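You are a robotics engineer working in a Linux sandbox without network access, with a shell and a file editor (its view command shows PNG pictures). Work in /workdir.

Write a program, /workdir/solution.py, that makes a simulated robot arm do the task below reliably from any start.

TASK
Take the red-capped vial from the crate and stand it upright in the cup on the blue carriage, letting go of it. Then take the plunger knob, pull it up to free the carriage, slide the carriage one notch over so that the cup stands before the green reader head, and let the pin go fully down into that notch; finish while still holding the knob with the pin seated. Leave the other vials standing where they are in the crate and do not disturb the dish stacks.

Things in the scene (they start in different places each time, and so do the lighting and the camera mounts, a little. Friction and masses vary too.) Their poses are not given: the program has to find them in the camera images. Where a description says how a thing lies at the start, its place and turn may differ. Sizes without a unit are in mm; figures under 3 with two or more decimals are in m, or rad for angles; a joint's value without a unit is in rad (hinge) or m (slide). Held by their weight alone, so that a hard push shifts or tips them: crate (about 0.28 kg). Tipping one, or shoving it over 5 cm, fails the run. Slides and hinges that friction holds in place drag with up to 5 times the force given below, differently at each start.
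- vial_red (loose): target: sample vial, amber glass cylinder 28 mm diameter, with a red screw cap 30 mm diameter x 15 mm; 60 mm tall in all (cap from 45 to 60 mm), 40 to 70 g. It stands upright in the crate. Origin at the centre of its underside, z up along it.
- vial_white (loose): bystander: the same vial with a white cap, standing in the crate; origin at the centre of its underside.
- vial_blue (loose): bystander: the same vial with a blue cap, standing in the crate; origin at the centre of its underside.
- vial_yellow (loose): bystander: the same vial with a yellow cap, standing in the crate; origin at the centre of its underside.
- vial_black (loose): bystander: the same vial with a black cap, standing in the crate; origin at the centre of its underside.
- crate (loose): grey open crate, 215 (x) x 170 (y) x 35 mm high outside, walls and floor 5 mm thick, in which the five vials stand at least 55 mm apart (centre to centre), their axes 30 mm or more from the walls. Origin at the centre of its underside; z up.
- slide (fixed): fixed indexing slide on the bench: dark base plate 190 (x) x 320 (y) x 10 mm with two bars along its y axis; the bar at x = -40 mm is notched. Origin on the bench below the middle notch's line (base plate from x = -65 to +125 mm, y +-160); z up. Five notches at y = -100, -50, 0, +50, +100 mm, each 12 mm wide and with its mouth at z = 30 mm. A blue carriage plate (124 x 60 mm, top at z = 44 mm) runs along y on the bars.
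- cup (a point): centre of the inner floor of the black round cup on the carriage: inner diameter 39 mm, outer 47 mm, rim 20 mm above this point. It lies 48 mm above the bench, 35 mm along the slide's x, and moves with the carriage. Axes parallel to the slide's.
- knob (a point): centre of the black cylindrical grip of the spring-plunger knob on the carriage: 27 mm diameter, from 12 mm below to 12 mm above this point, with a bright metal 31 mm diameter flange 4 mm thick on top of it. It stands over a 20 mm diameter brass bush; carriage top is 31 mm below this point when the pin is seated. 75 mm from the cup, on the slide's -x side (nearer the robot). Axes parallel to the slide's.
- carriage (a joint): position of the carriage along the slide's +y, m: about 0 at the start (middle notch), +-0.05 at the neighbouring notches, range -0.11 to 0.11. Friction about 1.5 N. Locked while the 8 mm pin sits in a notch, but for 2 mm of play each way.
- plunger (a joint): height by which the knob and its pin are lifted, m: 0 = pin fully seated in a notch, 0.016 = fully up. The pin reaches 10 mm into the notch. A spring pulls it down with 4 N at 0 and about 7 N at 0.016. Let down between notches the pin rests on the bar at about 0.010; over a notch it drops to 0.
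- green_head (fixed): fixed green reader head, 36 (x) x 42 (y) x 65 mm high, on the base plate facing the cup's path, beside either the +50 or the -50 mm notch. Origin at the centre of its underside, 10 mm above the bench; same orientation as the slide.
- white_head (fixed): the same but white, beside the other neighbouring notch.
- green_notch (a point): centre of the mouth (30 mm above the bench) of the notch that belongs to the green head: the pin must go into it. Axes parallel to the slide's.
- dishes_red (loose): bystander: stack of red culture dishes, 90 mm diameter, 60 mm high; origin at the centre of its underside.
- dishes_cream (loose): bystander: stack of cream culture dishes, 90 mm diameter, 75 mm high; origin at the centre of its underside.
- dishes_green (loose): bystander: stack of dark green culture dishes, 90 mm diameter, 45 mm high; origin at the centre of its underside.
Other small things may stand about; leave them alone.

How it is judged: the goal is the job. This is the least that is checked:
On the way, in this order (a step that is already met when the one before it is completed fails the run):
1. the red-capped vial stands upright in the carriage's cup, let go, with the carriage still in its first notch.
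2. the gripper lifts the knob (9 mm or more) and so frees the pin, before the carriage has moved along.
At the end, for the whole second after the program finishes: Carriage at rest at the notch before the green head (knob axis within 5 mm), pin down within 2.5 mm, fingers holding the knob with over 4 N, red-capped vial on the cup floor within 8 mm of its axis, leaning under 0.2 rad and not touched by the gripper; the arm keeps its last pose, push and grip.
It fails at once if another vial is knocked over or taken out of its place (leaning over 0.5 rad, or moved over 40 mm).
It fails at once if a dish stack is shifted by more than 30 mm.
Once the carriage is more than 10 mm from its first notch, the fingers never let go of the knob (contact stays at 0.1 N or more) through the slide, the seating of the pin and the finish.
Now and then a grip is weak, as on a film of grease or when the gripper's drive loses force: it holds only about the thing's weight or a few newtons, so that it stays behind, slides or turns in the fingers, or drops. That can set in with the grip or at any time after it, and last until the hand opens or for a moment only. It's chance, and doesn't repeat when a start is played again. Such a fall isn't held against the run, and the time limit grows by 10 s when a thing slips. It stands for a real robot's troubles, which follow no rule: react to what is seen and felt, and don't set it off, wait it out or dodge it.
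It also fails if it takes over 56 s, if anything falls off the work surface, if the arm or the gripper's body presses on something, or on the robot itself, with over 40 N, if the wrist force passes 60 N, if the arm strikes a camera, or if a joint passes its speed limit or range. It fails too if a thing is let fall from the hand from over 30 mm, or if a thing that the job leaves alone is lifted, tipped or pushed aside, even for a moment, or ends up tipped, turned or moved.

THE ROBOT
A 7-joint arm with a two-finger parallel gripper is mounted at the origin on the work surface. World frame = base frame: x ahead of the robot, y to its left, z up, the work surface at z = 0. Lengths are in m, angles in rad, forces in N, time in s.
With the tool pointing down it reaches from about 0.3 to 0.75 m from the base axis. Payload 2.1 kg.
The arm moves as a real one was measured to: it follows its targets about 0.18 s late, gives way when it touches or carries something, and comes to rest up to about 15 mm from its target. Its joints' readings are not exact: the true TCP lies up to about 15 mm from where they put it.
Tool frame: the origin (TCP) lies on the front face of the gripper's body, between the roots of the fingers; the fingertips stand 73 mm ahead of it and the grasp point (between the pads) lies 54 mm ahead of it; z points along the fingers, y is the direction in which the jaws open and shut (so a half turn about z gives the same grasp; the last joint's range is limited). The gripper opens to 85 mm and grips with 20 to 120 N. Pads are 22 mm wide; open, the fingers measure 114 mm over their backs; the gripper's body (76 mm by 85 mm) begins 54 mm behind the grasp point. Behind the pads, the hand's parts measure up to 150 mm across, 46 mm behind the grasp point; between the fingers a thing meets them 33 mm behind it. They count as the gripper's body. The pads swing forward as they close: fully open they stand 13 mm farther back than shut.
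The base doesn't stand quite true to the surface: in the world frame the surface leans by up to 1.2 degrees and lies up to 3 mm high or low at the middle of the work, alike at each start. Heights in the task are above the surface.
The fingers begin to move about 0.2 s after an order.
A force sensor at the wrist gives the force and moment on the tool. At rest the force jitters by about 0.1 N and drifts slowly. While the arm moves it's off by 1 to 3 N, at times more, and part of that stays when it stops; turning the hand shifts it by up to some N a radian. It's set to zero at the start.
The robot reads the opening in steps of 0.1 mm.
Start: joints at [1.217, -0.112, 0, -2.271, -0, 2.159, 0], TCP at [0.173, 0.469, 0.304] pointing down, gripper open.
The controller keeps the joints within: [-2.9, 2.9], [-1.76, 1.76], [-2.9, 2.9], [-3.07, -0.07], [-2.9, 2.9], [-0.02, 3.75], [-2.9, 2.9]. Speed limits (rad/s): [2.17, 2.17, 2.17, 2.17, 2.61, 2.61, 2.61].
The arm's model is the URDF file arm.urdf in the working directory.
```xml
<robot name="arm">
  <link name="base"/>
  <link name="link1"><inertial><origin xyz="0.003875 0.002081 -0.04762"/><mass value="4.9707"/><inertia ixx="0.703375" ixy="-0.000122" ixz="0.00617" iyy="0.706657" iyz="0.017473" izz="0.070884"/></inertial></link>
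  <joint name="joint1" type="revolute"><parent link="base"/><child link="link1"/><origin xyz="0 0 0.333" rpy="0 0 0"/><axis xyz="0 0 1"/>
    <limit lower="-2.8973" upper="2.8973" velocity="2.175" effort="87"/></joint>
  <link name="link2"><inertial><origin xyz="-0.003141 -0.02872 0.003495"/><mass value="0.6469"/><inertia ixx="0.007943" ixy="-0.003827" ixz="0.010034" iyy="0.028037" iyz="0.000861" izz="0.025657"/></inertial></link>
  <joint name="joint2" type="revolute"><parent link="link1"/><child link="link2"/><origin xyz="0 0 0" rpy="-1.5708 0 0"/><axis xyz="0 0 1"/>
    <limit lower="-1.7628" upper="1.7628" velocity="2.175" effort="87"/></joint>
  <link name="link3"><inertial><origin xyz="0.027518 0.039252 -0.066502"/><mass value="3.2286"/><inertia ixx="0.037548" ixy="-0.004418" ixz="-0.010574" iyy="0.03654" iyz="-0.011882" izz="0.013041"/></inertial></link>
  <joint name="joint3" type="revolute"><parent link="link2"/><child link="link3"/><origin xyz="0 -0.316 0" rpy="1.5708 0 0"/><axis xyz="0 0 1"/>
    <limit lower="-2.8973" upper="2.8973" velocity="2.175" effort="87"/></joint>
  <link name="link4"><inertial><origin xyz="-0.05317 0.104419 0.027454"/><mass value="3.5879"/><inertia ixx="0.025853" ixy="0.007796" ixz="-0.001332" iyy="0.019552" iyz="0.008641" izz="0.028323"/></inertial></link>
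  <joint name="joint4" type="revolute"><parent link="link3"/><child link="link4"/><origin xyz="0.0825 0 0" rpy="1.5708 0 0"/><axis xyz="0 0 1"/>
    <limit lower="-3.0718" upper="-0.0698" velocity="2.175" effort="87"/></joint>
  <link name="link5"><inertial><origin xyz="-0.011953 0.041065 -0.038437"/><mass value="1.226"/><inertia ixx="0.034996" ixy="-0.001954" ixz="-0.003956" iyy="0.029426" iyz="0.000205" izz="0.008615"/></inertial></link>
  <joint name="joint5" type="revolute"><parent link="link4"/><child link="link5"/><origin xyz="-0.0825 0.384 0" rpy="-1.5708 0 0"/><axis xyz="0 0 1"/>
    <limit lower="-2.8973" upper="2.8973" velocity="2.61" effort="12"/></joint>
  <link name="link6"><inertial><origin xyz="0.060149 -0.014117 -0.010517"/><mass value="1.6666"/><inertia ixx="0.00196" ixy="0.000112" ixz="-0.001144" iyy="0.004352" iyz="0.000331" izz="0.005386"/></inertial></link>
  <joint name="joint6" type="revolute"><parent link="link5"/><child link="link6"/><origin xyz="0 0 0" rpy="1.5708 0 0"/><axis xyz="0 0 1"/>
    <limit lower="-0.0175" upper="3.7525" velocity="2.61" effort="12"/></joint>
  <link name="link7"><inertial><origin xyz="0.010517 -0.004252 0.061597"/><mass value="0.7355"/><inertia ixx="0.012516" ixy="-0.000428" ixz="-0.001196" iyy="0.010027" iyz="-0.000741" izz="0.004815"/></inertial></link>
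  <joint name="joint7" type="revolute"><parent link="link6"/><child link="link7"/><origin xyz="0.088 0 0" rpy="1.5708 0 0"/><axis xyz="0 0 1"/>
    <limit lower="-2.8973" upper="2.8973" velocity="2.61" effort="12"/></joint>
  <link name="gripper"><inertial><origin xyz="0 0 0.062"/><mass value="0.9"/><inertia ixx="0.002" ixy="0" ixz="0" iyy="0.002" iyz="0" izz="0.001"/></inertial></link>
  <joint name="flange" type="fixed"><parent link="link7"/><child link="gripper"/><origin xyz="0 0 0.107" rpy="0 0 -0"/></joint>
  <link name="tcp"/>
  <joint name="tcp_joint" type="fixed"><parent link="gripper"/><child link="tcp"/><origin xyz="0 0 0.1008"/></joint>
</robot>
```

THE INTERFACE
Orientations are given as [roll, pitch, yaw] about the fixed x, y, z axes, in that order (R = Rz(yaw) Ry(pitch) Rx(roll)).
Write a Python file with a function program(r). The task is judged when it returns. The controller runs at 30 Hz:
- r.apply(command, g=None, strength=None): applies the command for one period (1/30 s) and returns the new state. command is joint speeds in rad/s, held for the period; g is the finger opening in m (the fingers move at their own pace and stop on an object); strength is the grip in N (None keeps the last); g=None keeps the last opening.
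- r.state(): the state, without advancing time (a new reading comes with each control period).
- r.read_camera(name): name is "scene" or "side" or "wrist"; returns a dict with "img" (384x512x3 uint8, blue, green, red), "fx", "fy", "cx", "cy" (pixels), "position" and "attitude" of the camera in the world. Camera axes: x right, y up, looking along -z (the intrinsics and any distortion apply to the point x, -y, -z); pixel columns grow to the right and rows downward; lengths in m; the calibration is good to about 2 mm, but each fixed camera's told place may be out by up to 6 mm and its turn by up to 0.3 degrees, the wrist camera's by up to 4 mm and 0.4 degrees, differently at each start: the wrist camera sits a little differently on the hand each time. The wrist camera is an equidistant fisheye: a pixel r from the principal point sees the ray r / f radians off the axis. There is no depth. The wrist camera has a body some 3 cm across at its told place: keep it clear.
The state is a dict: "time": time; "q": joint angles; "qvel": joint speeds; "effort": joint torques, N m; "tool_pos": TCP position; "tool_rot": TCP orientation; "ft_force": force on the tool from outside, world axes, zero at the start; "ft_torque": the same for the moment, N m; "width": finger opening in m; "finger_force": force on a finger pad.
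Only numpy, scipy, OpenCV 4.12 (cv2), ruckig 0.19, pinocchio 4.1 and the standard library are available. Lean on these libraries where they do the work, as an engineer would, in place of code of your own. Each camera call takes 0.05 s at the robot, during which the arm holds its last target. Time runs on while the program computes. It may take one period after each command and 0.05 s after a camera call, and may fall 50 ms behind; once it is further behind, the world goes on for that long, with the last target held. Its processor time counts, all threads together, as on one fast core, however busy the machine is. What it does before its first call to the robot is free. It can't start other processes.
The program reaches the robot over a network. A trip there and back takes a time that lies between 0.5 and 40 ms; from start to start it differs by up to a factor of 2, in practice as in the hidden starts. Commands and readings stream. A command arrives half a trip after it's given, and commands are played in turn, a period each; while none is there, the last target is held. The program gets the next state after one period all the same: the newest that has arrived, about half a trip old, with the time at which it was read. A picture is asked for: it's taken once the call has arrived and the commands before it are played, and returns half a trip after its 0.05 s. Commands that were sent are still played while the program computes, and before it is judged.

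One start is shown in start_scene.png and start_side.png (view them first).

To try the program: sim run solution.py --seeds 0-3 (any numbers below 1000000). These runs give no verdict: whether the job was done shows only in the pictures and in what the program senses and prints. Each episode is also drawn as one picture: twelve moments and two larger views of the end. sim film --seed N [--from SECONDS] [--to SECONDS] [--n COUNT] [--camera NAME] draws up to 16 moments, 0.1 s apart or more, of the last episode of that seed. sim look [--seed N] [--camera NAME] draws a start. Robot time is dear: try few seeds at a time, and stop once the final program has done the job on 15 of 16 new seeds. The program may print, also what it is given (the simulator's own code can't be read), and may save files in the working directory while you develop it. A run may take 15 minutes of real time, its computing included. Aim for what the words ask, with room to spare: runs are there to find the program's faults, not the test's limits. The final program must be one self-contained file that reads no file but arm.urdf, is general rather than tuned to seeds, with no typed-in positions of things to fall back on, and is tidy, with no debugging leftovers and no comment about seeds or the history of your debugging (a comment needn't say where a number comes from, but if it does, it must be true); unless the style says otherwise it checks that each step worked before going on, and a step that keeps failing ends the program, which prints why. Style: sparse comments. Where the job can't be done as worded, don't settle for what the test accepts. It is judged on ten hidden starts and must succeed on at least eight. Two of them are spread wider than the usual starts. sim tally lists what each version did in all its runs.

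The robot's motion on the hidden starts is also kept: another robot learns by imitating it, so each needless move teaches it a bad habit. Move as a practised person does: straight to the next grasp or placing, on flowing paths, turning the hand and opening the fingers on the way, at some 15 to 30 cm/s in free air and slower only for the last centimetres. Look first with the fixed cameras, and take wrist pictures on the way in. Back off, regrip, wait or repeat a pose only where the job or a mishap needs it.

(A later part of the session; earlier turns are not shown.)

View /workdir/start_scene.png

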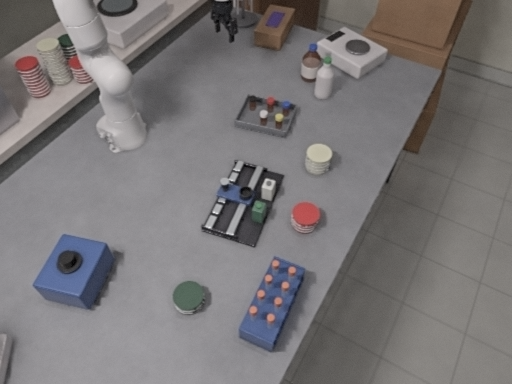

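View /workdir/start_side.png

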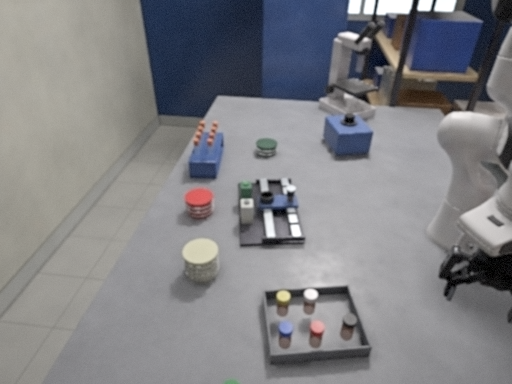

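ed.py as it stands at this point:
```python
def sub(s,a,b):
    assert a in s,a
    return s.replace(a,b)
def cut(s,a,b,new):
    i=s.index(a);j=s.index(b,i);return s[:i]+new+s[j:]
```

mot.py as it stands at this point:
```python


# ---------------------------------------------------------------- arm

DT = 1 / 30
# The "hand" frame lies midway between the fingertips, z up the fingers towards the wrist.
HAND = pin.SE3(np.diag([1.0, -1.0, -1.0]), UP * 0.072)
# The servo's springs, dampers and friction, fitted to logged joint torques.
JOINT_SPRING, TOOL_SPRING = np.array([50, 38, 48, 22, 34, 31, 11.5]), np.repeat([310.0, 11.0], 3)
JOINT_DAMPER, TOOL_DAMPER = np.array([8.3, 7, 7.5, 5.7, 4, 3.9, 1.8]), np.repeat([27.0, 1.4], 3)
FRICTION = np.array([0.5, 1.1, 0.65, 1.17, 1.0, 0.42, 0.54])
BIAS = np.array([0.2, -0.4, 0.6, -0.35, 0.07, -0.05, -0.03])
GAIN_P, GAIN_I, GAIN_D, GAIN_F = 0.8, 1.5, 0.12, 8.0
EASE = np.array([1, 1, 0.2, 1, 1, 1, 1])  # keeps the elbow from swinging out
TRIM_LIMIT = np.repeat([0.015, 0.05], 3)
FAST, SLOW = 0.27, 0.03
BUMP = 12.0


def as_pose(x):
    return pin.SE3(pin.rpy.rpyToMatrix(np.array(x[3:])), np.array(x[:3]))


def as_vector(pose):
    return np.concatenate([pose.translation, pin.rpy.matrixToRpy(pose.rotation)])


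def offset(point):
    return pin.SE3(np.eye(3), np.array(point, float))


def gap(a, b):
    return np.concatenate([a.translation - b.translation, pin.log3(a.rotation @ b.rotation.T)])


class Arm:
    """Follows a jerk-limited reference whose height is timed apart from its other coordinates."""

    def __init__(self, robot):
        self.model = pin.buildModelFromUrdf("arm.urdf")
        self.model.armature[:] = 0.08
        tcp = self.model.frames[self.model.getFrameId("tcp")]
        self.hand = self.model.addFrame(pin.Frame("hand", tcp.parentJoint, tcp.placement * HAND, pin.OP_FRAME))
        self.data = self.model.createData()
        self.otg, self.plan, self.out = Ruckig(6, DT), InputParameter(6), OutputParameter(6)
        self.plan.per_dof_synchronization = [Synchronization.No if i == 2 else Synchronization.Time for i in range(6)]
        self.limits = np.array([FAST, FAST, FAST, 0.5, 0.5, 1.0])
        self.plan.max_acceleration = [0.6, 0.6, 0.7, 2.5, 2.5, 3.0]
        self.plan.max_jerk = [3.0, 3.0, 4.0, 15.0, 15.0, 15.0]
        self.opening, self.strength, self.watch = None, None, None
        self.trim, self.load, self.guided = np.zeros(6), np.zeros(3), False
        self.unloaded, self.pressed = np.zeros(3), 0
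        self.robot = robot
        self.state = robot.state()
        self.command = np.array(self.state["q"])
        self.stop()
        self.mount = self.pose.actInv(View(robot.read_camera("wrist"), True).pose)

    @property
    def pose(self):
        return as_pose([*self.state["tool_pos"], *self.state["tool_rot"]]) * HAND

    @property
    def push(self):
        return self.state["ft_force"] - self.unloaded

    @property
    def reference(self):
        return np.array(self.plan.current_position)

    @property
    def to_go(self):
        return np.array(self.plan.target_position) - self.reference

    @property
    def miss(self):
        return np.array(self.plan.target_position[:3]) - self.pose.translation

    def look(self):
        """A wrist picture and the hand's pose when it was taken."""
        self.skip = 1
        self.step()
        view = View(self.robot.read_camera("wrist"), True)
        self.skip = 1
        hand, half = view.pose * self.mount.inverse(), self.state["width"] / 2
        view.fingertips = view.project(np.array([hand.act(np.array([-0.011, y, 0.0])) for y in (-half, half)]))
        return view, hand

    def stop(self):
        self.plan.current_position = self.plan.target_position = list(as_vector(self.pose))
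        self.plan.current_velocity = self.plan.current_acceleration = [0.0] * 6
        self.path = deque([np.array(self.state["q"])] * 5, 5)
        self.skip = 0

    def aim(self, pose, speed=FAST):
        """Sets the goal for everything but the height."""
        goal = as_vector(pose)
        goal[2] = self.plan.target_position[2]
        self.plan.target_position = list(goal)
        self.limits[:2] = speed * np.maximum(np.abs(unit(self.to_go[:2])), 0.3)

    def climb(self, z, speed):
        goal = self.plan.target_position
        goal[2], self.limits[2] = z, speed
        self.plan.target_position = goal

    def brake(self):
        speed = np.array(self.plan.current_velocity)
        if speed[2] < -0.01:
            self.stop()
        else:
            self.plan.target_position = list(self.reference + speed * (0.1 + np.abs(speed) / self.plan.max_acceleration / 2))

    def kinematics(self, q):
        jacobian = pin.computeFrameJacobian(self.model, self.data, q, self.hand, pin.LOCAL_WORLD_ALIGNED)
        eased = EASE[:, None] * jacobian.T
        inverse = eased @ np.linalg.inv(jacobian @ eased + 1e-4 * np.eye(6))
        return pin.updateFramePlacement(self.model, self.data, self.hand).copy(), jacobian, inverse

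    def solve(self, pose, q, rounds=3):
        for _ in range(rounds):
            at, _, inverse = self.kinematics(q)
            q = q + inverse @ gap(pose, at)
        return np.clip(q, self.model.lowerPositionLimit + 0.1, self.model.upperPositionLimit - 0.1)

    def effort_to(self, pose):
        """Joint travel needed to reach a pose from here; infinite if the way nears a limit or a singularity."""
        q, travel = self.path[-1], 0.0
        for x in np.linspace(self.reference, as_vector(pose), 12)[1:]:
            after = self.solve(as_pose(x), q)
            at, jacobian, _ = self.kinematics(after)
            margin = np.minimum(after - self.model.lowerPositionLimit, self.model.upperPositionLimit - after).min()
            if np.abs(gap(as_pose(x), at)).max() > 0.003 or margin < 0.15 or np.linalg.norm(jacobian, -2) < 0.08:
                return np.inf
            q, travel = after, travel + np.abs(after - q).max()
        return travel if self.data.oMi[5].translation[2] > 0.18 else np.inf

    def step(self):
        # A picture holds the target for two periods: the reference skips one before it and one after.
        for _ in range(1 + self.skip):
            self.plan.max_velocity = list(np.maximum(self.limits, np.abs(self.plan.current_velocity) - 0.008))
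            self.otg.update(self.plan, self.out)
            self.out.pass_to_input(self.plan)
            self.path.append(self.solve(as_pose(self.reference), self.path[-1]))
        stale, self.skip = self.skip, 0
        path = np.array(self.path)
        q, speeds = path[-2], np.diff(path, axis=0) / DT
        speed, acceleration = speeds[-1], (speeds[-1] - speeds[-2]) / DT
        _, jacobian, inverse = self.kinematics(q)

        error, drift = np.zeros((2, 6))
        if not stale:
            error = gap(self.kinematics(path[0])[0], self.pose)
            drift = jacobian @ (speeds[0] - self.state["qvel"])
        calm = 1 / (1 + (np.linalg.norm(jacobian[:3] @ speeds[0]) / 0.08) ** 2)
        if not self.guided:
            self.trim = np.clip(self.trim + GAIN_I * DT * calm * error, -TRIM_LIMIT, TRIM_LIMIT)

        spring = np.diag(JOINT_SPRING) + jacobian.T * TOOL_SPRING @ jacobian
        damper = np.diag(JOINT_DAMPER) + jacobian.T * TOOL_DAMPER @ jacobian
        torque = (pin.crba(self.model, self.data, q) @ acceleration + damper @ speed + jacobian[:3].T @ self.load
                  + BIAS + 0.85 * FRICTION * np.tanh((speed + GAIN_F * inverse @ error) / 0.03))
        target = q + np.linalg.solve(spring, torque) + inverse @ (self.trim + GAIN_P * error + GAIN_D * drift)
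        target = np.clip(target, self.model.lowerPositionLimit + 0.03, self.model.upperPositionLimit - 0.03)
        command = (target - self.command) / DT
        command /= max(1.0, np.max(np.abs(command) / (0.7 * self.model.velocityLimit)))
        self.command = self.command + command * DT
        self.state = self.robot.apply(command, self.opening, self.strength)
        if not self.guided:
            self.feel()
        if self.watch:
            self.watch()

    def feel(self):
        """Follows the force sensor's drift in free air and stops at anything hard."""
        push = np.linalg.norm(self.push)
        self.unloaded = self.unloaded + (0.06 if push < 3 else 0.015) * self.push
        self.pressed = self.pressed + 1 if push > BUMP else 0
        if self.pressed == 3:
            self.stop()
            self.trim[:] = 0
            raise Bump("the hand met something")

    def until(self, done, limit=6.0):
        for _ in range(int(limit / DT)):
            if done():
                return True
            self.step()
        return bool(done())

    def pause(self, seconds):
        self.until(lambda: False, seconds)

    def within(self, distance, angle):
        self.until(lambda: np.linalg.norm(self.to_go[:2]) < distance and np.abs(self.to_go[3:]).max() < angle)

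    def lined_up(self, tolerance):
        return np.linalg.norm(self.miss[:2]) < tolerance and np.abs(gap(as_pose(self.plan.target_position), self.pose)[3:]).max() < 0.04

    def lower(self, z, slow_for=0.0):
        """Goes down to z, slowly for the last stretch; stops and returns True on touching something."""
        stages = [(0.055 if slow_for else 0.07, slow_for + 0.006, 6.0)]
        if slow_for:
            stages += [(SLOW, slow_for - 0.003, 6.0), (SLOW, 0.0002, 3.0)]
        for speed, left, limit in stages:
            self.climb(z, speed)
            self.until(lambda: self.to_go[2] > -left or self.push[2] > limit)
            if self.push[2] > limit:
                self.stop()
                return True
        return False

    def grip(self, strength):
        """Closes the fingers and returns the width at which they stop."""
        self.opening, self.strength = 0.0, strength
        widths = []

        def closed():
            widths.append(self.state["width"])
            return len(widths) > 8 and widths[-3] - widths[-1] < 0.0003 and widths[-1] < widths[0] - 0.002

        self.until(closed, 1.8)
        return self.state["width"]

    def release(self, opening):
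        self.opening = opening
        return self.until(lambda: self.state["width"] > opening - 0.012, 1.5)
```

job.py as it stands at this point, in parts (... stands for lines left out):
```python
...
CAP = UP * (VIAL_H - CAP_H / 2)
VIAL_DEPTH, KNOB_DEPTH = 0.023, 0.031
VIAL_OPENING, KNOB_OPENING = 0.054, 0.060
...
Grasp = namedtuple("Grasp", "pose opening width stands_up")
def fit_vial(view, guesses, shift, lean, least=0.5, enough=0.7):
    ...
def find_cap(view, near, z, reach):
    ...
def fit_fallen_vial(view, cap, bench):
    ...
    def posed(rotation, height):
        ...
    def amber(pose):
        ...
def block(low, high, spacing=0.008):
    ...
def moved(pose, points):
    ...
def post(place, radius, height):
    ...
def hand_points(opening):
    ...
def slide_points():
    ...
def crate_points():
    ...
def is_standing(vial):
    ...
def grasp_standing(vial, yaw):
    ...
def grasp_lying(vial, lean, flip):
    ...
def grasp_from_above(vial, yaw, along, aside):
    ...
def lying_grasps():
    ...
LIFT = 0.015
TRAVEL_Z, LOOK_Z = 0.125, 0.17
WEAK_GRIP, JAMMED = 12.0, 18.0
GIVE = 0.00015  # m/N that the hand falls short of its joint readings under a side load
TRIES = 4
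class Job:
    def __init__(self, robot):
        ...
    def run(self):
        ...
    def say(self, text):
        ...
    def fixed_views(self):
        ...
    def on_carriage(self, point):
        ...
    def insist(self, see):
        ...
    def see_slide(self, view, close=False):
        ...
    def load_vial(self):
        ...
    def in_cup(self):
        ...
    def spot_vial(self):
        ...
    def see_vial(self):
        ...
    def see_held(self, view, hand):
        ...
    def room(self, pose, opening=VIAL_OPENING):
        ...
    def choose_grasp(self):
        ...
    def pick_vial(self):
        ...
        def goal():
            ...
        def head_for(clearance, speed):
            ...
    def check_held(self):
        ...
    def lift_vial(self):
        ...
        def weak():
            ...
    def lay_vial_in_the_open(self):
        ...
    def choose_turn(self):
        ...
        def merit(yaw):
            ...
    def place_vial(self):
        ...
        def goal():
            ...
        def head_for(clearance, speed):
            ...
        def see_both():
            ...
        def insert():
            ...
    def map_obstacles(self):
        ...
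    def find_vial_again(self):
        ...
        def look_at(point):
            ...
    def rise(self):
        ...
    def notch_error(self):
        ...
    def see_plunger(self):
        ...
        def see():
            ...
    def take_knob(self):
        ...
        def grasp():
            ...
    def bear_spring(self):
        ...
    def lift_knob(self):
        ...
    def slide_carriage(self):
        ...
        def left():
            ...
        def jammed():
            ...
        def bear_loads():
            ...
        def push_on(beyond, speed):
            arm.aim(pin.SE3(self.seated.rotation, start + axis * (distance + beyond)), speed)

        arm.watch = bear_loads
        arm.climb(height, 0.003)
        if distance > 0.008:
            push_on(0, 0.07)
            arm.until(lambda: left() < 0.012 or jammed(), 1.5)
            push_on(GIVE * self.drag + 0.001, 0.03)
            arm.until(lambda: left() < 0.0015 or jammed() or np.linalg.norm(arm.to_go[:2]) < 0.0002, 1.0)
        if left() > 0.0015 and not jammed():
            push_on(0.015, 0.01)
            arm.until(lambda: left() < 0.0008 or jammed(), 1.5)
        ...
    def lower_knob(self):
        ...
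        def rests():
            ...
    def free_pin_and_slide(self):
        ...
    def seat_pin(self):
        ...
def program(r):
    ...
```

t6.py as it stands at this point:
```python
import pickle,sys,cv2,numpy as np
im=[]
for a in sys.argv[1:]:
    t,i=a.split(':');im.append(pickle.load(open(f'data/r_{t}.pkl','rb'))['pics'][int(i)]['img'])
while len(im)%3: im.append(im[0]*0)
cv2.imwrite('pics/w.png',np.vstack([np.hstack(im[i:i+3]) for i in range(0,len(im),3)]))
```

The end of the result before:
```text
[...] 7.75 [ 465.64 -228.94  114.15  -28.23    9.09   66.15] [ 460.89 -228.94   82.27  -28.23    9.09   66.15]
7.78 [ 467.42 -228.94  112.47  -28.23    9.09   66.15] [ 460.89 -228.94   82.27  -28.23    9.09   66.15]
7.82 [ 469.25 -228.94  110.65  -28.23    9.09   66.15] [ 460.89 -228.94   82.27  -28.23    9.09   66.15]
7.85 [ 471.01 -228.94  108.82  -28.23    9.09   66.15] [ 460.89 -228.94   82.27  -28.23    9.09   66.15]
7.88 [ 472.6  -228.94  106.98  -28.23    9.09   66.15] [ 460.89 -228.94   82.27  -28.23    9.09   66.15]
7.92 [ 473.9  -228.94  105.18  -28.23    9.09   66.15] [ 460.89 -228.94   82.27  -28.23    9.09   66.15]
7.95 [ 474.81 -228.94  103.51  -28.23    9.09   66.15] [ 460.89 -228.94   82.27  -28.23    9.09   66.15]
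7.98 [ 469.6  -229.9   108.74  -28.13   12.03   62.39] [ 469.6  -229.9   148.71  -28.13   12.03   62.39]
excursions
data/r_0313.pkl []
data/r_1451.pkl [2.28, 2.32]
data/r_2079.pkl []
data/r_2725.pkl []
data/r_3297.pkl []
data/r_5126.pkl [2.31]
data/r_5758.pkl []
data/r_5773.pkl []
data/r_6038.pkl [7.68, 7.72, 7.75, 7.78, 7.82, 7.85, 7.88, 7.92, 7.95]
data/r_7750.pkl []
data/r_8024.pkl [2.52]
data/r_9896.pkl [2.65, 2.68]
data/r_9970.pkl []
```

```bash
cd /workdir; python3 - <<'E'
from ed import *
s=open('mot.py').read()
s=cut(s,"        self.plan.per_dof_synchronization","        self.opening, self.strength",'''        # Axes are timed one by one: stretched to a common time, an axis can swing out past its goal.
        self.plan.synchronization = Synchronization.No
        self.plan.max_acceleration, self.plan.max_jerk = list(ACCELERATION), list(JERK)
        self.limits = np.array([FAST, FAST, FAST, *TURN_RATE])
''')
s=sub(s,"BUMP = 12.0\n","TURN_RATE = np.array([0.5, 0.5, 1.0])\nACCELERATION = np.array([0.6, 0.6, 0.7, 2.5, 2.5, 3.0])\nJERK = np.array([3.0, 3.0, 4.0, 15.0, 15.0, 15.0])\nBUMP = 12.0\n")
s=sub(s,"        self.limits[:2] = speed * np.maximum(np.abs(unit(self.to_go[:2])), 0.3)\n",'''        left = np.abs(self.to_go)
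        duration = max(np.linalg.norm(left[:2]) / speed, *(left[3:] / TURN_RATE), 1e-3)
        self.limits[:2] = np.maximum(left[:2] / duration, 0.15 * speed)
        self.limits[3:] = np.maximum(left[3:] / duration, 0.15 * TURN_RATE)
        scale = np.ones(6)
        if np.linalg.norm(self.plan.current_velocity[:2]) < 0.002:
            scale[:2] = self.limits[:2] / self.limits[:2].max()
        self.plan.max_acceleration, self.plan.max_jerk = list(scale * ACCELERATION), list(scale * JERK)
''')
s=sub(s,"np.abs(speed) / self.plan.max_acceleration / 2))","np.abs(speed) / self.plan.max_acceleration / 2))")
s=sub(s,"Follows a jerk-limited reference whose height is timed apart from its other coordinates.","Follows a jerk-limited reference for the hand, whose height is steered apart from the rest.")
open('mot.py','w').write(s)
s=open('job.py').read()
s=sub(s,"left() < 0.0008 or jammed()","left() < 0.0012 or jammed()")
open('job.py','w').write(s)
E
cat > t8.py <<'E'
exec(open('vis.py').read()+open('mot.py').read()+open('job.py').read())
import pickle,sys
np.set_printoptions(precision=1,suppress=True,linewidth=200)
def dbg(*a):print('  ',*a)
class R:
    def __init__(s,L):s.L=L;s.i=0;s.st=L['log'][0]
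    def state(s):return s.st
    def read_camera(s,n):s.i+=1;return s.L['pics'][s.i-1]
out=[]
for t in ('8024','9970'):
    L=pickle.load(open(f'data/r_{t}.pkl','rb'));r=R(L);j=Job(r);print(t)
    for i,c in enumerate(L['pics']):
        if i<6 or c['name']!='wrist':continue
        v=View(c,True);v.fingertips=np.array([[255,240],[335,240]]);print(i,end='');j.see_slide(v)
        if i>=len(L['pics'])-4 and i!=len(L['pics'])-2 and i!=len(L['pics'])-3:
            p,jj,sh=fit_edges(v,slide_edges,j.slide,np.array([j.carriage]),np.array([.005,.005,.005,.015,.015,.015,.0005]),(12,8,4,2));print('    ->',as_vector(p)*1e3,sh)
            im=cv2.resize(c['img'],None,fx=2,fy=2)
            for pp,col in((j.slide,(0,0,255)),(p,(0,255,0))):
              for u in v.project(moved(pp,np.vstack([slide_edges(p.actInv(v.pos),0)[0][:,:3],rim(CUP+UP*.02,.0235,GREY)[:,:3]]))):cv2.circle(im,tuple((u*2+.5).astype(int)),1,col,-1)
            out.append(im[:520])
cv2.imwrite('pics/w.png',np.vstack([np.hstack(out[i:i+2]) for i in range(0,len(out),2)]))
E
python3 t8.py
```

View /workdir/pics/w.png

```text
8024
6   slide [ 431.  -233.3    4.3  -24.9  -11.1 -267.7] [0.5] 0.95
7   slide [ 437.7 -228.1    7.2   -9.7  -34.  -267.3] [1.6] 1.0
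8   slide [ 438.3 -228.5    6.6   -8.1  -26.3 -265.2] [1.6] 1.0
9   slide [ 438.3 -228.5    6.6   -8.1  -26.3 -265.2] [1.6] 0.0
10   slide [ 438.3 -228.5    6.6   -8.1  -26.3 -265.2] [1.6] 0.0
11   slide [ 438.3 -228.5    6.6   -8.1  -26.3 -265.2] [1.6] 0.0
12   slide [ 438.3 -228.5    6.6   -8.1  -26.3 -265.2] [1.6] 0.0
13   slide [ 438.3 -228.5    6.6   -8.1  -26.3 -265.2] [1.6] 0.0
14   slide [ 438.3 -228.5    6.6   -8.1  -26.3 -265.2] [1.6] 0.0
15   slide [ 438.3 -228.5    6.6   -8.1  -26.3 -265.2] [1.6] 0.0
16   slide [ 438.3 -228.5    6.6   -8.1  -26.3 -265.2] [1.6] 0.0
17   slide [ 438.3 -228.5    6.6   -8.1  -26.3 -265.2] [1.6] 0.0
18   slide [ 438.3 -228.5    6.6   -8.1  -26.3 -265.2] [1.6] 0.0
19   slide [ 438.3 -228.5    6.6   -8.1  -26.3 -265.2] [1.6] 0.0
20   slide [ 430.4 -237.1    0.1  -30.4   -1.5 -267.6] [-0.2] 0.75
21   slide [ 427.1 -236.2   -3.5  -53.8   -4.1 -255.1] [-0.2] 0.96
22   slide [ 420.3 -240.2    4.1  -27.7   14.9 -260.1] [-0.2] 0.68
    -> [ 422.6 -231.6    5.   -31.7  -13.8 -263. ] 0.7
23   slide [ 420.2 -231.1    1.9  -17.6   -6.6 -261.2] [2.] 0.54
24   slide [ 420.  -228.9    2.2  -17.5   -9.  -264.6] [0.3] 0.5
25   slide [ 419.9 -229.6    2.7  -16.1   -8.  -263.2] [1.4] 0.54
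    -> [ 420.2 -228.7    2.7  -17.8   -8.5 -262.6] 0.5294117647058824
9970
6   slide [ 554.3 -187.5    9.7  -32.3  -18.1 -177.3] [2.3] 0.89
7   slide [ 550.8 -189.6    7.1  -35.6   20.9 -180.5] [1.3] 0.94
8   slide [ 554.4 -188.2   10.5  -23.8    7.9 -179.4] [2.3] 0.82
9   slide [ 554.8 -187.9   10.6  -23.3    3.4 -178.8] [2.4] 0.87
10   slide [ 554.6 -187.    10.1  -26.2  -11.1 -176.5] [2.2] 0.83
11   slide [ 555.1 -185.3   10.1  -27.   -19.6 -172.9] [2.6] 0.74
12   slide [ 556.5 -182.9    9.4  -33.8  -17.  -181.6] [2.4] 1.0
13   slide [ 556.6 -183.2    9.2  -37.8  -19.9 -183.8] [2.2] 1.0
14   slide [ 556.6 -183.2    9.2  -37.8  -19.9 -183.8] [2.2] 0.0
15   slide [ 556.6 -183.2    9.2  -37.8  -19.9 -183.8] [2.2] 0.0
16   slide [ 548.6 -190.6    6.   -42.1   15.8 -181.7] [0.6] 0.74
    -> [ 548.5 -190.6    6.1  -42.6   17.4 -181.8] 0.7379310344827587
17   slide [ 547.4 -191.7    2.3  -16.1    8.3 -179. ] [2.8] 0.66
18   slide [ 547.8 -190.7    2.5  -23.2    0.7 -178.5] [1.6] 0.71
19   slide [ 547.9 -190.     2.2  -20.7   -3.3 -177.9] [1.4] 0.7
    -> [ 547.9 -190.     2.2  -20.6   -3.8 -177.9] 0.6935483870967742
```

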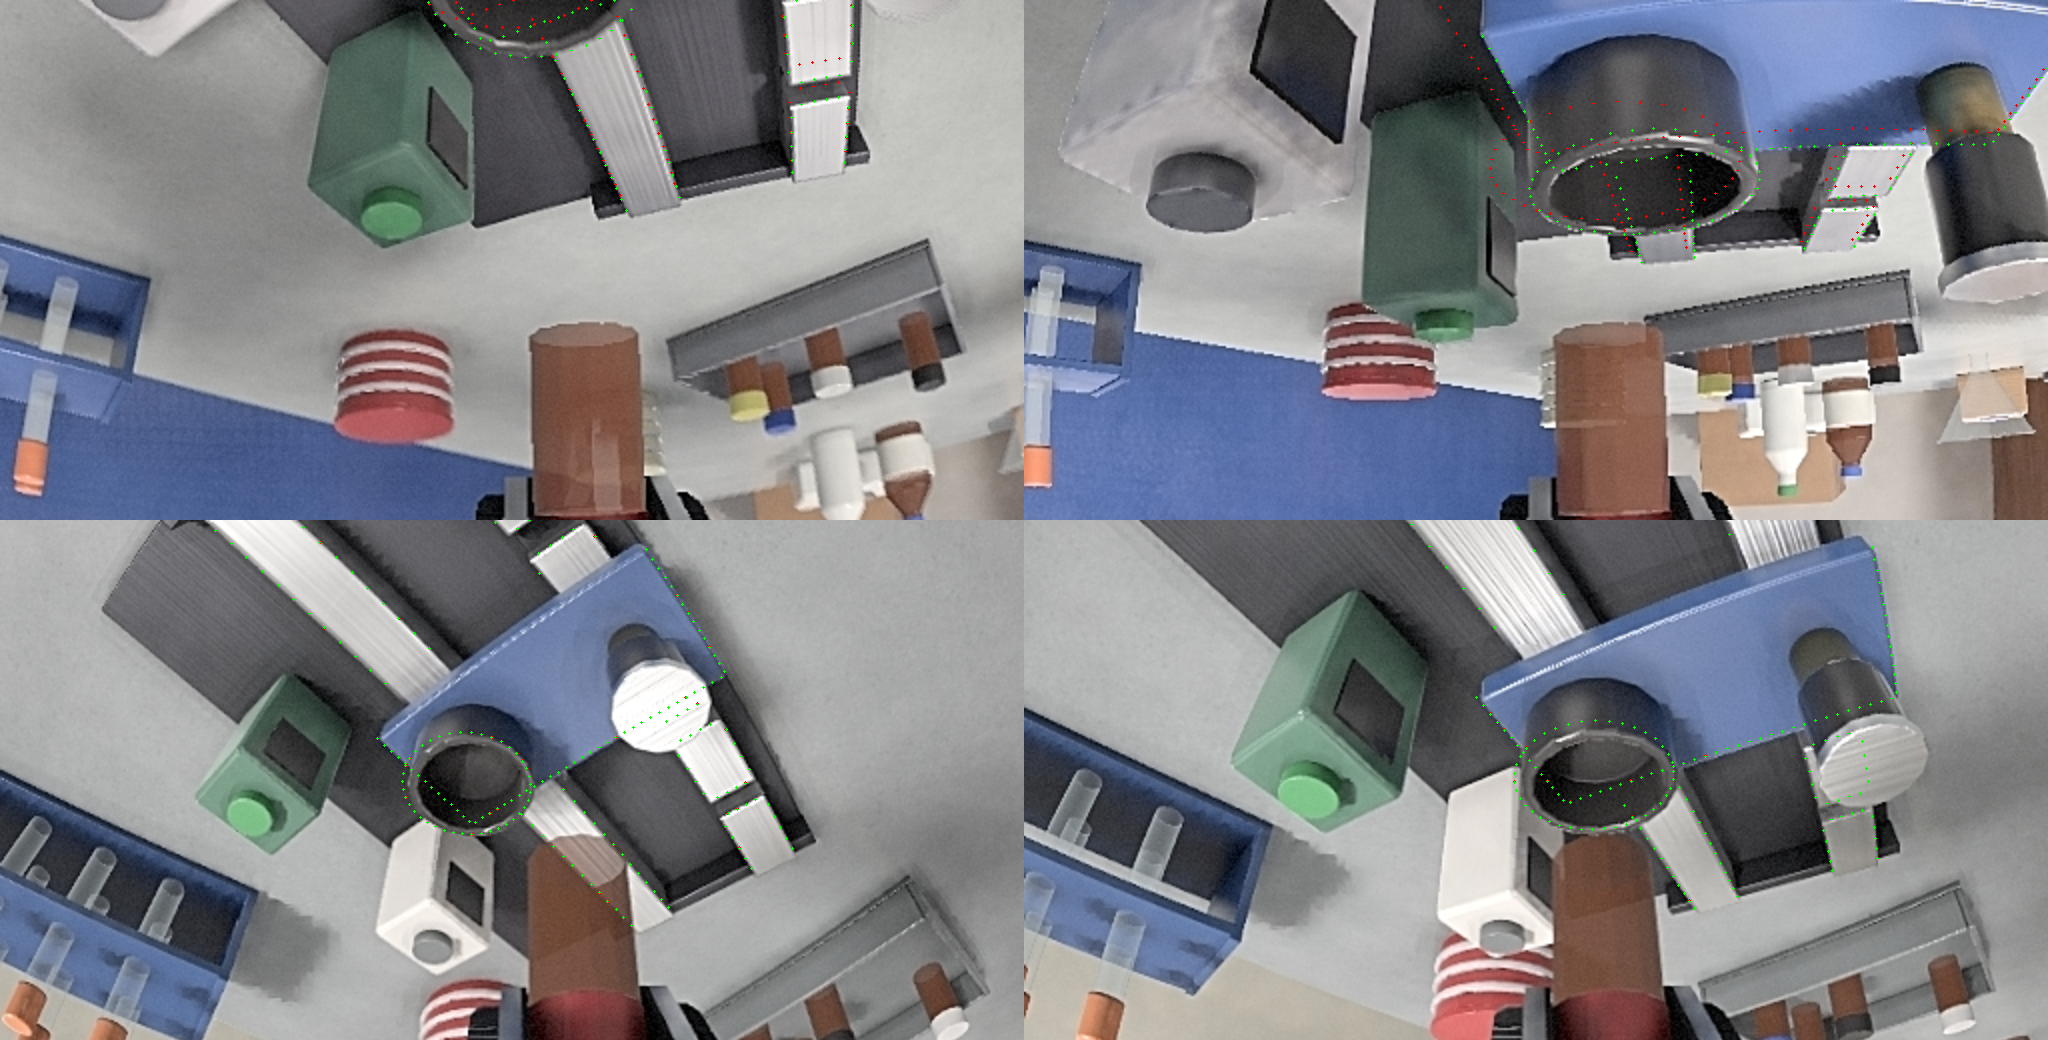

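```bash
cd /workdir; cat vis.py; cat mk.sh; cat ed.py
```

```bash
cd /workdir; cat mot.py; cat foot.py; cat drop.py
```

```bash
cd /workdir; cat job.py
```

```text
from collections import deque, namedtuple
from contextlib import suppress
from functools import cache, partial
from itertools import product

import cv2
import numpy as np
import pinocchio as pin
from ruckig import InputParameter, OutputParameter, Ruckig, Synchronization
from scipy.optimize import least_squares
from scipy.spatial import cKDTree

cv2.setNumThreads(1)

UP = np.array([0.0, 0.0, 1.0])

# Vial, in its own frame.
VIAL_H, VIAL_R, CAP_H, CAP_R = 0.060, 0.014, 0.015, 0.015
CRATE_FLOOR, CRATE_H, CRATE_HALF = 0.005, 0.035, np.array([0.1075, 0.085])
# Slide, in its own frame.
CUP = np.array([0.035, 0.0, 0.048])
KNOB_TOP = np.array([-0.040, 0.0, 0.091])
PITCH, FLANGE_R = 0.050, 0.0155
BAR_Z, BAR_HALF, BAR_END = 0.030, 0.012, 0.155
PLATE_X, PLATE_HALF, PLATE_Z = (-0.064, 0.060), 0.030, 0.044
HEAD_X, HEAD_Z = 0.100, 0.072

# Weights on (blue, green, red).
GREY, BLUE, RED = np.array([[0.114, 0.587, 0.299], [1.0, 0.0, -1.0], [-0.5, -0.5, 1.0]])


class Failure(Exception):
    """Ends the program."""


class Mishap(Exception):
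    """Something went wrong that another try may put right."""


class Bump(Mishap):
    pass


def turn(yaw):
    return pin.rpy.rpyToMatrix(0.0, 0.0, float(yaw))


def heading(rot):
    return np.arctan2(rot[1, 0], rot[0, 0])


def unit(v):
    return v / np.maximum(np.linalg.norm(v, axis=-1, keepdims=True), 1e-9)


# ---------------------------------------------------------------- pictures

class View:
    def __init__(self, shot, fisheye):
        self.img = shot["img"].astype(np.float32)
        self.pos = np.asarray(shot["position"], float)
        self.rot = pin.rpy.rpyToMatrix(np.asarray(shot["attitude"], float)) * [1, -1, -1]
        self.focal = np.array([shot["fx"], shot["fy"]])
        self.centre = np.array([shot["cx"], shot["cy"]])
        self.pose = pin.SE3(self.rot, self.pos)
        self.fisheye = fisheye
        self.fingertips = None

    def project(self, points):
        p = (points - self.pos) @ self.rot
        if self.fisheye:
            r = np.hypot(p[..., 0], p[..., 1]) + 1e-12
            scale = np.arctan2(r, p[..., 2]) / r
        else:
            scale = 1 / np.maximum(p[..., 2], 1e-3)
        return self.centre + self.focal * p[..., :2] * scale[..., None]

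    def shows(self, pixels):
        """Which pixels are in the picture and clear of the gripper."""
        clear = np.all((pixels > 6) & (pixels < np.array(self.img.shape[1::-1]) - 6), -1)
        if self.fingertips is not None:
            (left, row), (right, _) = self.fingertips
            u, v = pixels[..., 0], pixels[..., 1]
            clear &= (v < row - 6) | ((u > left + 5) & (u < right - 3) & (v < row + 85))
        return clear

    def sample(self, pixels):
        return cv2.remap(self.img, pixels.astype(np.float32), None, cv2.INTER_LINEAR,
                         borderMode=cv2.BORDER_REPLICATE)

    def plan(self, grid, z):
        """Colour scores on the level plane at z, with the bench taken as neutral grey."""
        img = self.sample(self.project(np.dstack([grid, np.full(grid.shape[:2], z)])))
        some = img[::4, ::4].reshape(-1, 3) + 1
        tint = np.median(some / some.mean(1, keepdims=True), 0)
        b, g, r = cv2.split((img / (tint * np.percentile(some, 60))).astype(np.float32))
        light = (b + g + r) / 3
        scores = {"red": r - g - 1.5 * np.abs(g - b), "blue": b - r, "green": g - np.maximum(r, b),
                  "yellow": np.minimum(r, g) - b, "amber": (r - b) / (light + 0.1) * (light < 0.9)}
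        scores = {name: np.tanh(5 * np.maximum(s, 0)) for name, s in scores.items()}
        scores["light"] = np.log(light + 0.1)
        return scores


def make_grid(low, high, step):
    return np.dstack(np.meshgrid(np.arange(low[0], high[0], step), np.arange(low[1], high[1], step)))


def contrast(inside, outside):
    return (inside / inside.sum() - outside / outside.sum()).astype(np.float32)


def spot(score, step, inner=0.012, ring=(0.022, 0.032)):
    """How far a cap-sized patch stands out from its surroundings."""
    n = int(ring[1] / step) + 1
    r = np.hypot(*np.mgrid[-n:n + 1, -n:n + 1]) * step
    return cv2.filter2D(score, -1, contrast(r <= inner, (r >= ring[0]) & (r <= ring[1])))


def spread(score, step, radius):
    n = 2 * int(round(radius / step)) + 1
    return cv2.dilate(score, np.ones((n, n), np.uint8))


def peak(score, grid):
    i = np.unravel_index(np.argmax(score), score.shape)
    return grid[i].copy(), float(score[i])


WORK_AREA = (0.20, -0.55), (0.85, 0.60)


def find_vials(views):
    """Red cap and the four other vials on the bench plane, from the fixed cameras."""
    step, z = 0.003, CRATE_FLOOR + VIAL_H - 0.004
    grid = make_grid(*WORK_AREA, step)
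    plans = [view.plan(grid, z) for view in views]
    spots = {c: [np.maximum(spot(p[c], step), 0) for p in plans] for c in ("red", "blue", "yellow")}
    both = {c: np.sqrt(spread(a, step, 0.009) * spread(b, step, 0.009)) for c, (a, b) in spots.items()}
    company = spread(both["blue"], step, 0.17) + spread(both["yellow"], step, 0.17)
    red, strength = peak(both["red"] * company, grid)
    if strength < 0.03:
        raise Failure("no red-capped vial seen")

    # Each camera is re-centred on the red cap, which takes out its calibration error.
    near = np.linalg.norm(grid - red, axis=2) < 0.025
    centres = [peak(s * near, grid)[0] for s in spots["red"]]
    local = make_grid((-0.2, -0.2), (0.2, 0.2), step)
    caps = [view.plan(local + c, z) for view, c in zip(views, centres)]
    bodies = sum(spot(view.plan(local + c, 0.030)["amber"], step) for view, c in zip(views, centres))
    free = np.linalg.norm(local, axis=2) > 0.045
    others = []
    for colour, sign in ("blue", 1), ("yellow", 1), ("light", 1), ("light", -1):
        cap = sum(np.minimum(sign * spot(c[colour], step), 0.5) for c in caps)
        place, _ = peak((cap + bodies) * np.clip(bodies, 0.05, 0.4) * free, local)
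        free &= np.linalg.norm(local - place, axis=2) > 0.045
        others.append(place)
    return np.mean(centres, 0), np.array(others)


def find_fallen_cap(views):
    """A cap-sized red patch low over the bench in either fixed camera, best in both; or None."""
    step, z = 0.004, 0.025
    grid = make_grid(*WORK_AREA, step)
    a, b = (np.maximum(spot(view.plan(grid, z)["red"], step, 0.010, (0.028, 0.04)), 0) for view in views)
    place, strength = peak(a + b + 2 * np.sqrt(spread(a, step, 0.02) * spread(b, step, 0.02)), grid)
    return np.append(place, z) if strength > 0.45 else None


SLIDE_STEP = 0.004
SLIDE_CELLS = make_grid((-0.16, -0.16), (0.162, 0.162), SLIDE_STEP)


def slide_patterns(yaw):
    x, y = np.moveaxis(SLIDE_CELLS @ turn(yaw)[:2, :2], 2, 0)
    out = np.maximum(np.abs(x - np.mean(PLATE_X)) - np.ptp(PLATE_X) / 2, np.abs(y) - PLATE_HALF)
    plate = contrast((out < 0) & (np.hypot(x - CUP[0], y) > 0.022), (out > 0.004) & (out < 0.024))
    off_bar = np.minimum(np.abs(x - KNOB_TOP[0]), np.abs(x - CUP[0])) - BAR_HALF
    along = (np.abs(y) > 0.04) & (np.abs(y) < 0.145)
    return plate, contrast(along & (off_bar < -0.002), along & (off_bar > 0.002) & (off_bar < 0.012))


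def match_slide(views, low, high, yaws, z=0.0):
    """Best place and turn for a blue plate lying across two bright bars."""
    grid = make_grid(np.array(low) - 0.16, np.array(high) + 0.16, SLIDE_STEP)
    blue = sum(v.plan(grid, z + PLATE_Z)["blue"] for v in views) / len(views)
    light = sum(v.plan(grid, z + BAR_Z)["light"] for v in views) / len(views)
    n = len(SLIDE_CELLS) // 2
    found = []
    for yaw in yaws:
        plate, bars = (np.maximum(cv2.matchTemplate(img, pattern, cv2.TM_CCORR), 0)
                       for img, pattern in zip((blue, light), slide_patterns(yaw)))
        found.append((*peak(plate * bars, grid[n:, n:]), yaw))
    place, strength, yaw = max(found, key=lambda f: f[1])
    return pin.SE3(turn(yaw), np.append(place, z)), strength


def find_slide(views):
    """The slide's rough pose and the sign of the notch that belongs to the green head."""
    pose, _ = match_slide(views, *WORK_AREA, np.arange(-1.2, 1.21, 0.12))
    place = pose.translation[:2]
    pose, strength = match_slide(views, place - 0.02, place + 0.02,
                                 heading(pose.rotation) + np.arange(-0.12, 0.13, 0.03))
    if strength < 0.02:
        raise Failure("no slide seen")
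    local = make_grid((-0.1, -0.2), (0.3, 0.2), SLIDE_STEP)
    grid = local @ pose.rotation[:2, :2].T + pose.translation[:2]
    green = sum(view.plan(grid, HEAD_Z)["green"] for view in views)
    left, right = (green[np.linalg.norm(local - (HEAD_X, y), axis=2) < 0.022].mean() for y in (PITCH, -PITCH))
    if abs(left - right) < 0.05:
        raise Failure("cannot tell which head is the green one")
    return pose, np.sign(left - right)


def find_crate(views, vials):
    """The rectangle of strongest edges that has all the vials well inside it."""
    step = 0.004
    centre = vials.mean(0)
    grid = make_grid(centre - 0.22, centre + 0.22, step)
    lights = [view.plan(grid, CRATE_H)["light"] for view in views]
    edges = sum(np.minimum(np.hypot(*np.gradient(light)), 0.12) for light in lights).astype(np.float32)
    cells = make_grid((-0.14, -0.14), (0.142, 0.142), step)
    places = grid[len(cells) // 2:-(len(cells) // 2), len(cells) // 2:-(len(cells) // 2)]
    found = []
    for yaw in np.arange(0, np.pi, 0.05):
        axes = turn(yaw)[:2, :2]
        out = np.max(np.abs(cells @ axes) - CRATE_HALF, 2)
        score = cv2.matchTemplate(edges, contrast(np.abs(out + 0.002) < 0.005, (out > 0.012) & (out < 0.02)), cv2.TM_CCORR)
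        inside = np.all(np.abs((vials - places[:, :, None]) @ axes) < CRATE_HALF - 0.02, (2, 3))
        found.append((*peak(score * inside, places), yaw))
    place, _, yaw = max(found, key=lambda f: f[1])
    return pin.SE3(turn(yaw), np.append(place, 0))


def coloured_things(views):
    """Points that both fixed cameras see in the same colour: dish stacks, racks and the like."""
    step = 0.008
    grid = make_grid(*WORK_AREA, step)
    points = []
    for z in np.arange(0.04, 0.13, 0.015):
        a, b = (view.plan(grid, z) for view in views)
        solid = np.max([np.minimum(spread(a[c], step, 0.012), spread(b[c], step, 0.012))
                        for c in ("red", "green", "blue", "yellow")], 0) > 0.4
        solid = cv2.morphologyEx(solid.astype(np.uint8), cv2.MORPH_OPEN, np.ones((9, 9), np.uint8)) > 0
        points += [np.insert(grid[solid], 2, height, 1) for height in np.arange(z, 0, -0.015)]
    return np.vstack(points)


# ---------------------------------------------------------------- edge models
# An edge point is a row: place, direction along the edge, outward direction, colour that is stronger inside.

def edge_rows(points, along, outward, colour):
    return np.hstack([np.broadcast_to(part, points.shape) for part in (points, along, outward, colour)])


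def line(a, b, outward, colour, spacing=0.006):
    a, b = np.array(a), np.array(b)
    n = max(int(np.linalg.norm(b - a) / spacing), 2)
    return edge_rows(a + (b - a) * ((np.arange(n) + 0.5) / n)[:, None], unit(b - a), outward, colour)


def rim(centre, radius, colour, eye=None, near=False, end=0):
    """A circle round z; given the eye, only the half that faces it or the half that does not."""
    angle = np.linspace(0, 2 * np.pi, 40, endpoint=False)
    radial = np.stack([np.cos(angle), np.sin(angle), 0 * angle], 1)
    rows = edge_rows(centre + radius * radial, np.cross(UP, radial), radial + end * UP, colour)
    if eye is None:
        return rows
    return rows[(np.sum(radial * (eye - rows[:, :3]), 1) > 0) == near]


def vial_edges(eye):
    above = eye[2] > VIAL_H
    rows = [rim(UP * VIAL_H, CAP_R, RED, eye, True, -1 if above else 1),
            rim(UP * (VIAL_H - CAP_H), CAP_R, RED, eye, True, -1), rim(UP * 0, VIAL_R, RED, eye, eye[2] > 0, -1)]
    if above:
        rows.append(rim(UP * VIAL_H, CAP_R, RED, eye, False, 1))
    for radius, low, high in (VIAL_R, 0.0, VIAL_H - CAP_H - 0.005), (CAP_R, VIAL_H - CAP_H, VIAL_H):
        distance = np.hypot(*eye[:2])
        if distance > 2 * radius:
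            for side in -1, 1:
                radial = turn(np.arctan2(eye[1], eye[0]) + side * np.arccos(radius / distance))[:, 0]
                rows.append(line(radius * radial + UP * low, radius * radial + UP * high, radial, RED, 0.003))
    rows = np.vstack(rows)
    return rows, np.zeros((len(rows), 3, 0))


def slide_edges(eye, shift):
    """Edges of the bars and the carriage, and how each moves with the carriage."""
    ex, ey, _ = np.eye(3)
    bars = []
    teeth = [(0.006, 0.044), (0.056, 0.094), (0.106, BAR_END)]
    for side in -1, 1:
        for x, spans in (KNOB_TOP[0], teeth), (CUP[0], [(0.0, BAR_END)]):
            for a, b in spans:
                for s in -1, 1:
                    edge = x + s * BAR_HALF
                    bars.append(line((edge, side * (a + 0.002), BAR_Z), (edge, side * (b - 0.002), BAR_Z), s * ex, GREY, 0.008))
                for y, s in (a, -side), (b, side):
                    if y < BAR_END:
                        bars.append(line((x - 0.01, side * y, BAR_Z), (x + 0.01, side * y, BAR_Z), s * ey, GREY, 0.005))
    bars = np.vstack(bars)
    sight = bars[:, 1] + (eye[1] - bars[:, 1]) * (PLATE_Z - BAR_Z) / (eye[2] - BAR_Z)
    bars = bars[np.minimum(np.abs(sight - shift), np.abs(bars[:, 1] - shift)) > PLATE_HALF + 0.004]

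    # A side of the plate that faces the eye is blue too, so only the others give the top's outline.
    (x0, x1), h = PLATE_X, PLATE_HALF
    sides = [((x0, -h, PLATE_Z), (x0, h, PLATE_Z), -ex), ((x0, -h, PLATE_Z), (x1, -h, PLATE_Z), -ey),
             ((x0, h, PLATE_Z), (x1, h, PLATE_Z), ey), ((x1, -h, PLATE_Z), (x1, h, PLATE_Z), ex)]
    eye = eye - shift * ey
    plate = np.vstack([line(a, b, out, BLUE, 0.004) for a, b, out in sides if out @ unit(eye - a) < 0.1])
    moves = np.zeros((len(bars) + len(plate), 3, 1))
    moves[len(bars):, 1] = 1
    return np.vstack([bars, plate]), moves


def flange_height(view, seat):
    """How far the bright flange stands above the pose it has with the pin seated."""
    heights = np.arange(-0.008, 0.024, 0.0005)
    inside, outside = (view.sample(view.project(
        (rim(UP * 0, FLANGE_R + d, GREY)[:, :3] + heights[:, None, None] * UP) @ seat.rotation.T + seat.translation)) @ GREY
        for d in (-0.002, 0.001))
    score = np.log((inside + 20) / (outside + 20)).mean(1)
    return heights[np.argmax(np.convolve(score, [1, 2, 3, 2, 1], "same"))]


def fit_edges(view, model, pose, joints, sigma, reaches, sharp=0):
    """Refines a pose and joint values on the picture's edges; also gives the share of edges that agree."""
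    x = np.zeros(len(sigma))

    def placed(x):
        return pose * pin.SE3(pin.exp3(x[3:6]), x[:3])

    def pixels(x, points, moves):
        at = placed(x)
        return view.project((points + moves @ (joints + x[6:])) @ at.rotation.T + at.translation)

    for i, reach in enumerate(reaches):
        by_light = i >= len(reaches) - sharp
        rows, moves = model(placed(x).actInv(view.pos), *(joints + x[6:]))
        uv = pixels(x, rows[:, :3], moves)
        seen = view.shows(uv)
        rows, moves, uv = rows[seen], moves[seen], uv[seen]
        if len(rows) < 20:
            return pose, joints, 0.0
        points, colour = rows[:, :3], np.where(by_light, GREY, rows[:, 9:])
        along = unit(pixels(x, points + 1e-3 * rows[:, 3:6], moves) - uv)
        normal = along[:, ::-1] * (1, -1)
        normal *= np.sign(np.sum(normal * (pixels(x, points + 1e-3 * rows[:, 6:9], moves) - uv), 1))[:, None]
        offsets = np.arange(-reach - 1.5, reach + 1.6, 0.5)
        across = uv[:, None] + offsets[:, None] * normal[:, None]
        profile = np.einsum("nkc,nc->nk", sum(view.sample(across + s * along[:, None]) for s in (-1, 0, 1)) / 3, colour)
        drop = profile[:, :-4] + profile[:, 1:-3] - profile[:, 3:-1] - profile[:, 4:]
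        drop, offsets = np.abs(drop) if by_light else drop, offsets[2:-2]
        k = 1 + np.argmax((drop / (1 + 0.5 * (offsets / reach) ** 2))[:, 1:-1], 1)
        before, best, after = (drop[np.arange(len(k)), k + d] for d in (-1, 0, 1))
        vertex = np.clip((before - after) / np.minimum(2 * (before - 2 * best + after), -1e-6), -1, 1)
        edge = uv + (offsets[k] + 0.5 * vertex)[:, None] * normal
        weight = np.clip((best - 6) / 20, 0, 1)

        def misses(x):
            return np.sum((pixels(x, points, moves) - edge) * normal, 1)

        def cost(x, scale=0.25 * reach):
            miss = misses(x) / scale
            return np.concatenate([1.5 * weight * np.sign(miss) * np.sqrt(np.log1p(miss ** 2)), x / sigma])

        x = least_squares(cost, x, method="lm", x_scale=sigma, ftol=1e-3, max_nfev=12 * len(x)).x
    inside, outside = np.einsum("nkc,nc->kn", view.sample(edge[:, None] + normal[:, None] * [[-2.5], [2.5]]), rows[:, 9:])
    return placed(x), joints + x[6:], np.mean((np.abs(misses(x)) < 1.2) & (weight > 0) & (inside > outside + 2))
mk () 
{ 
    cat vis.py mot.py job.py foot.py > dev.py;
    ( cat dev.py;
    echo "LO,HI=$1,$2";
    cat drop.py ) > devdrop.py
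}
def sub(s,a,b):
    assert a in s,a
    return s.replace(a,b)
def cut(s,a,b,new):
    i=s.index(a);j=s.index(b,i);return s[:i]+new+s[j:]
```

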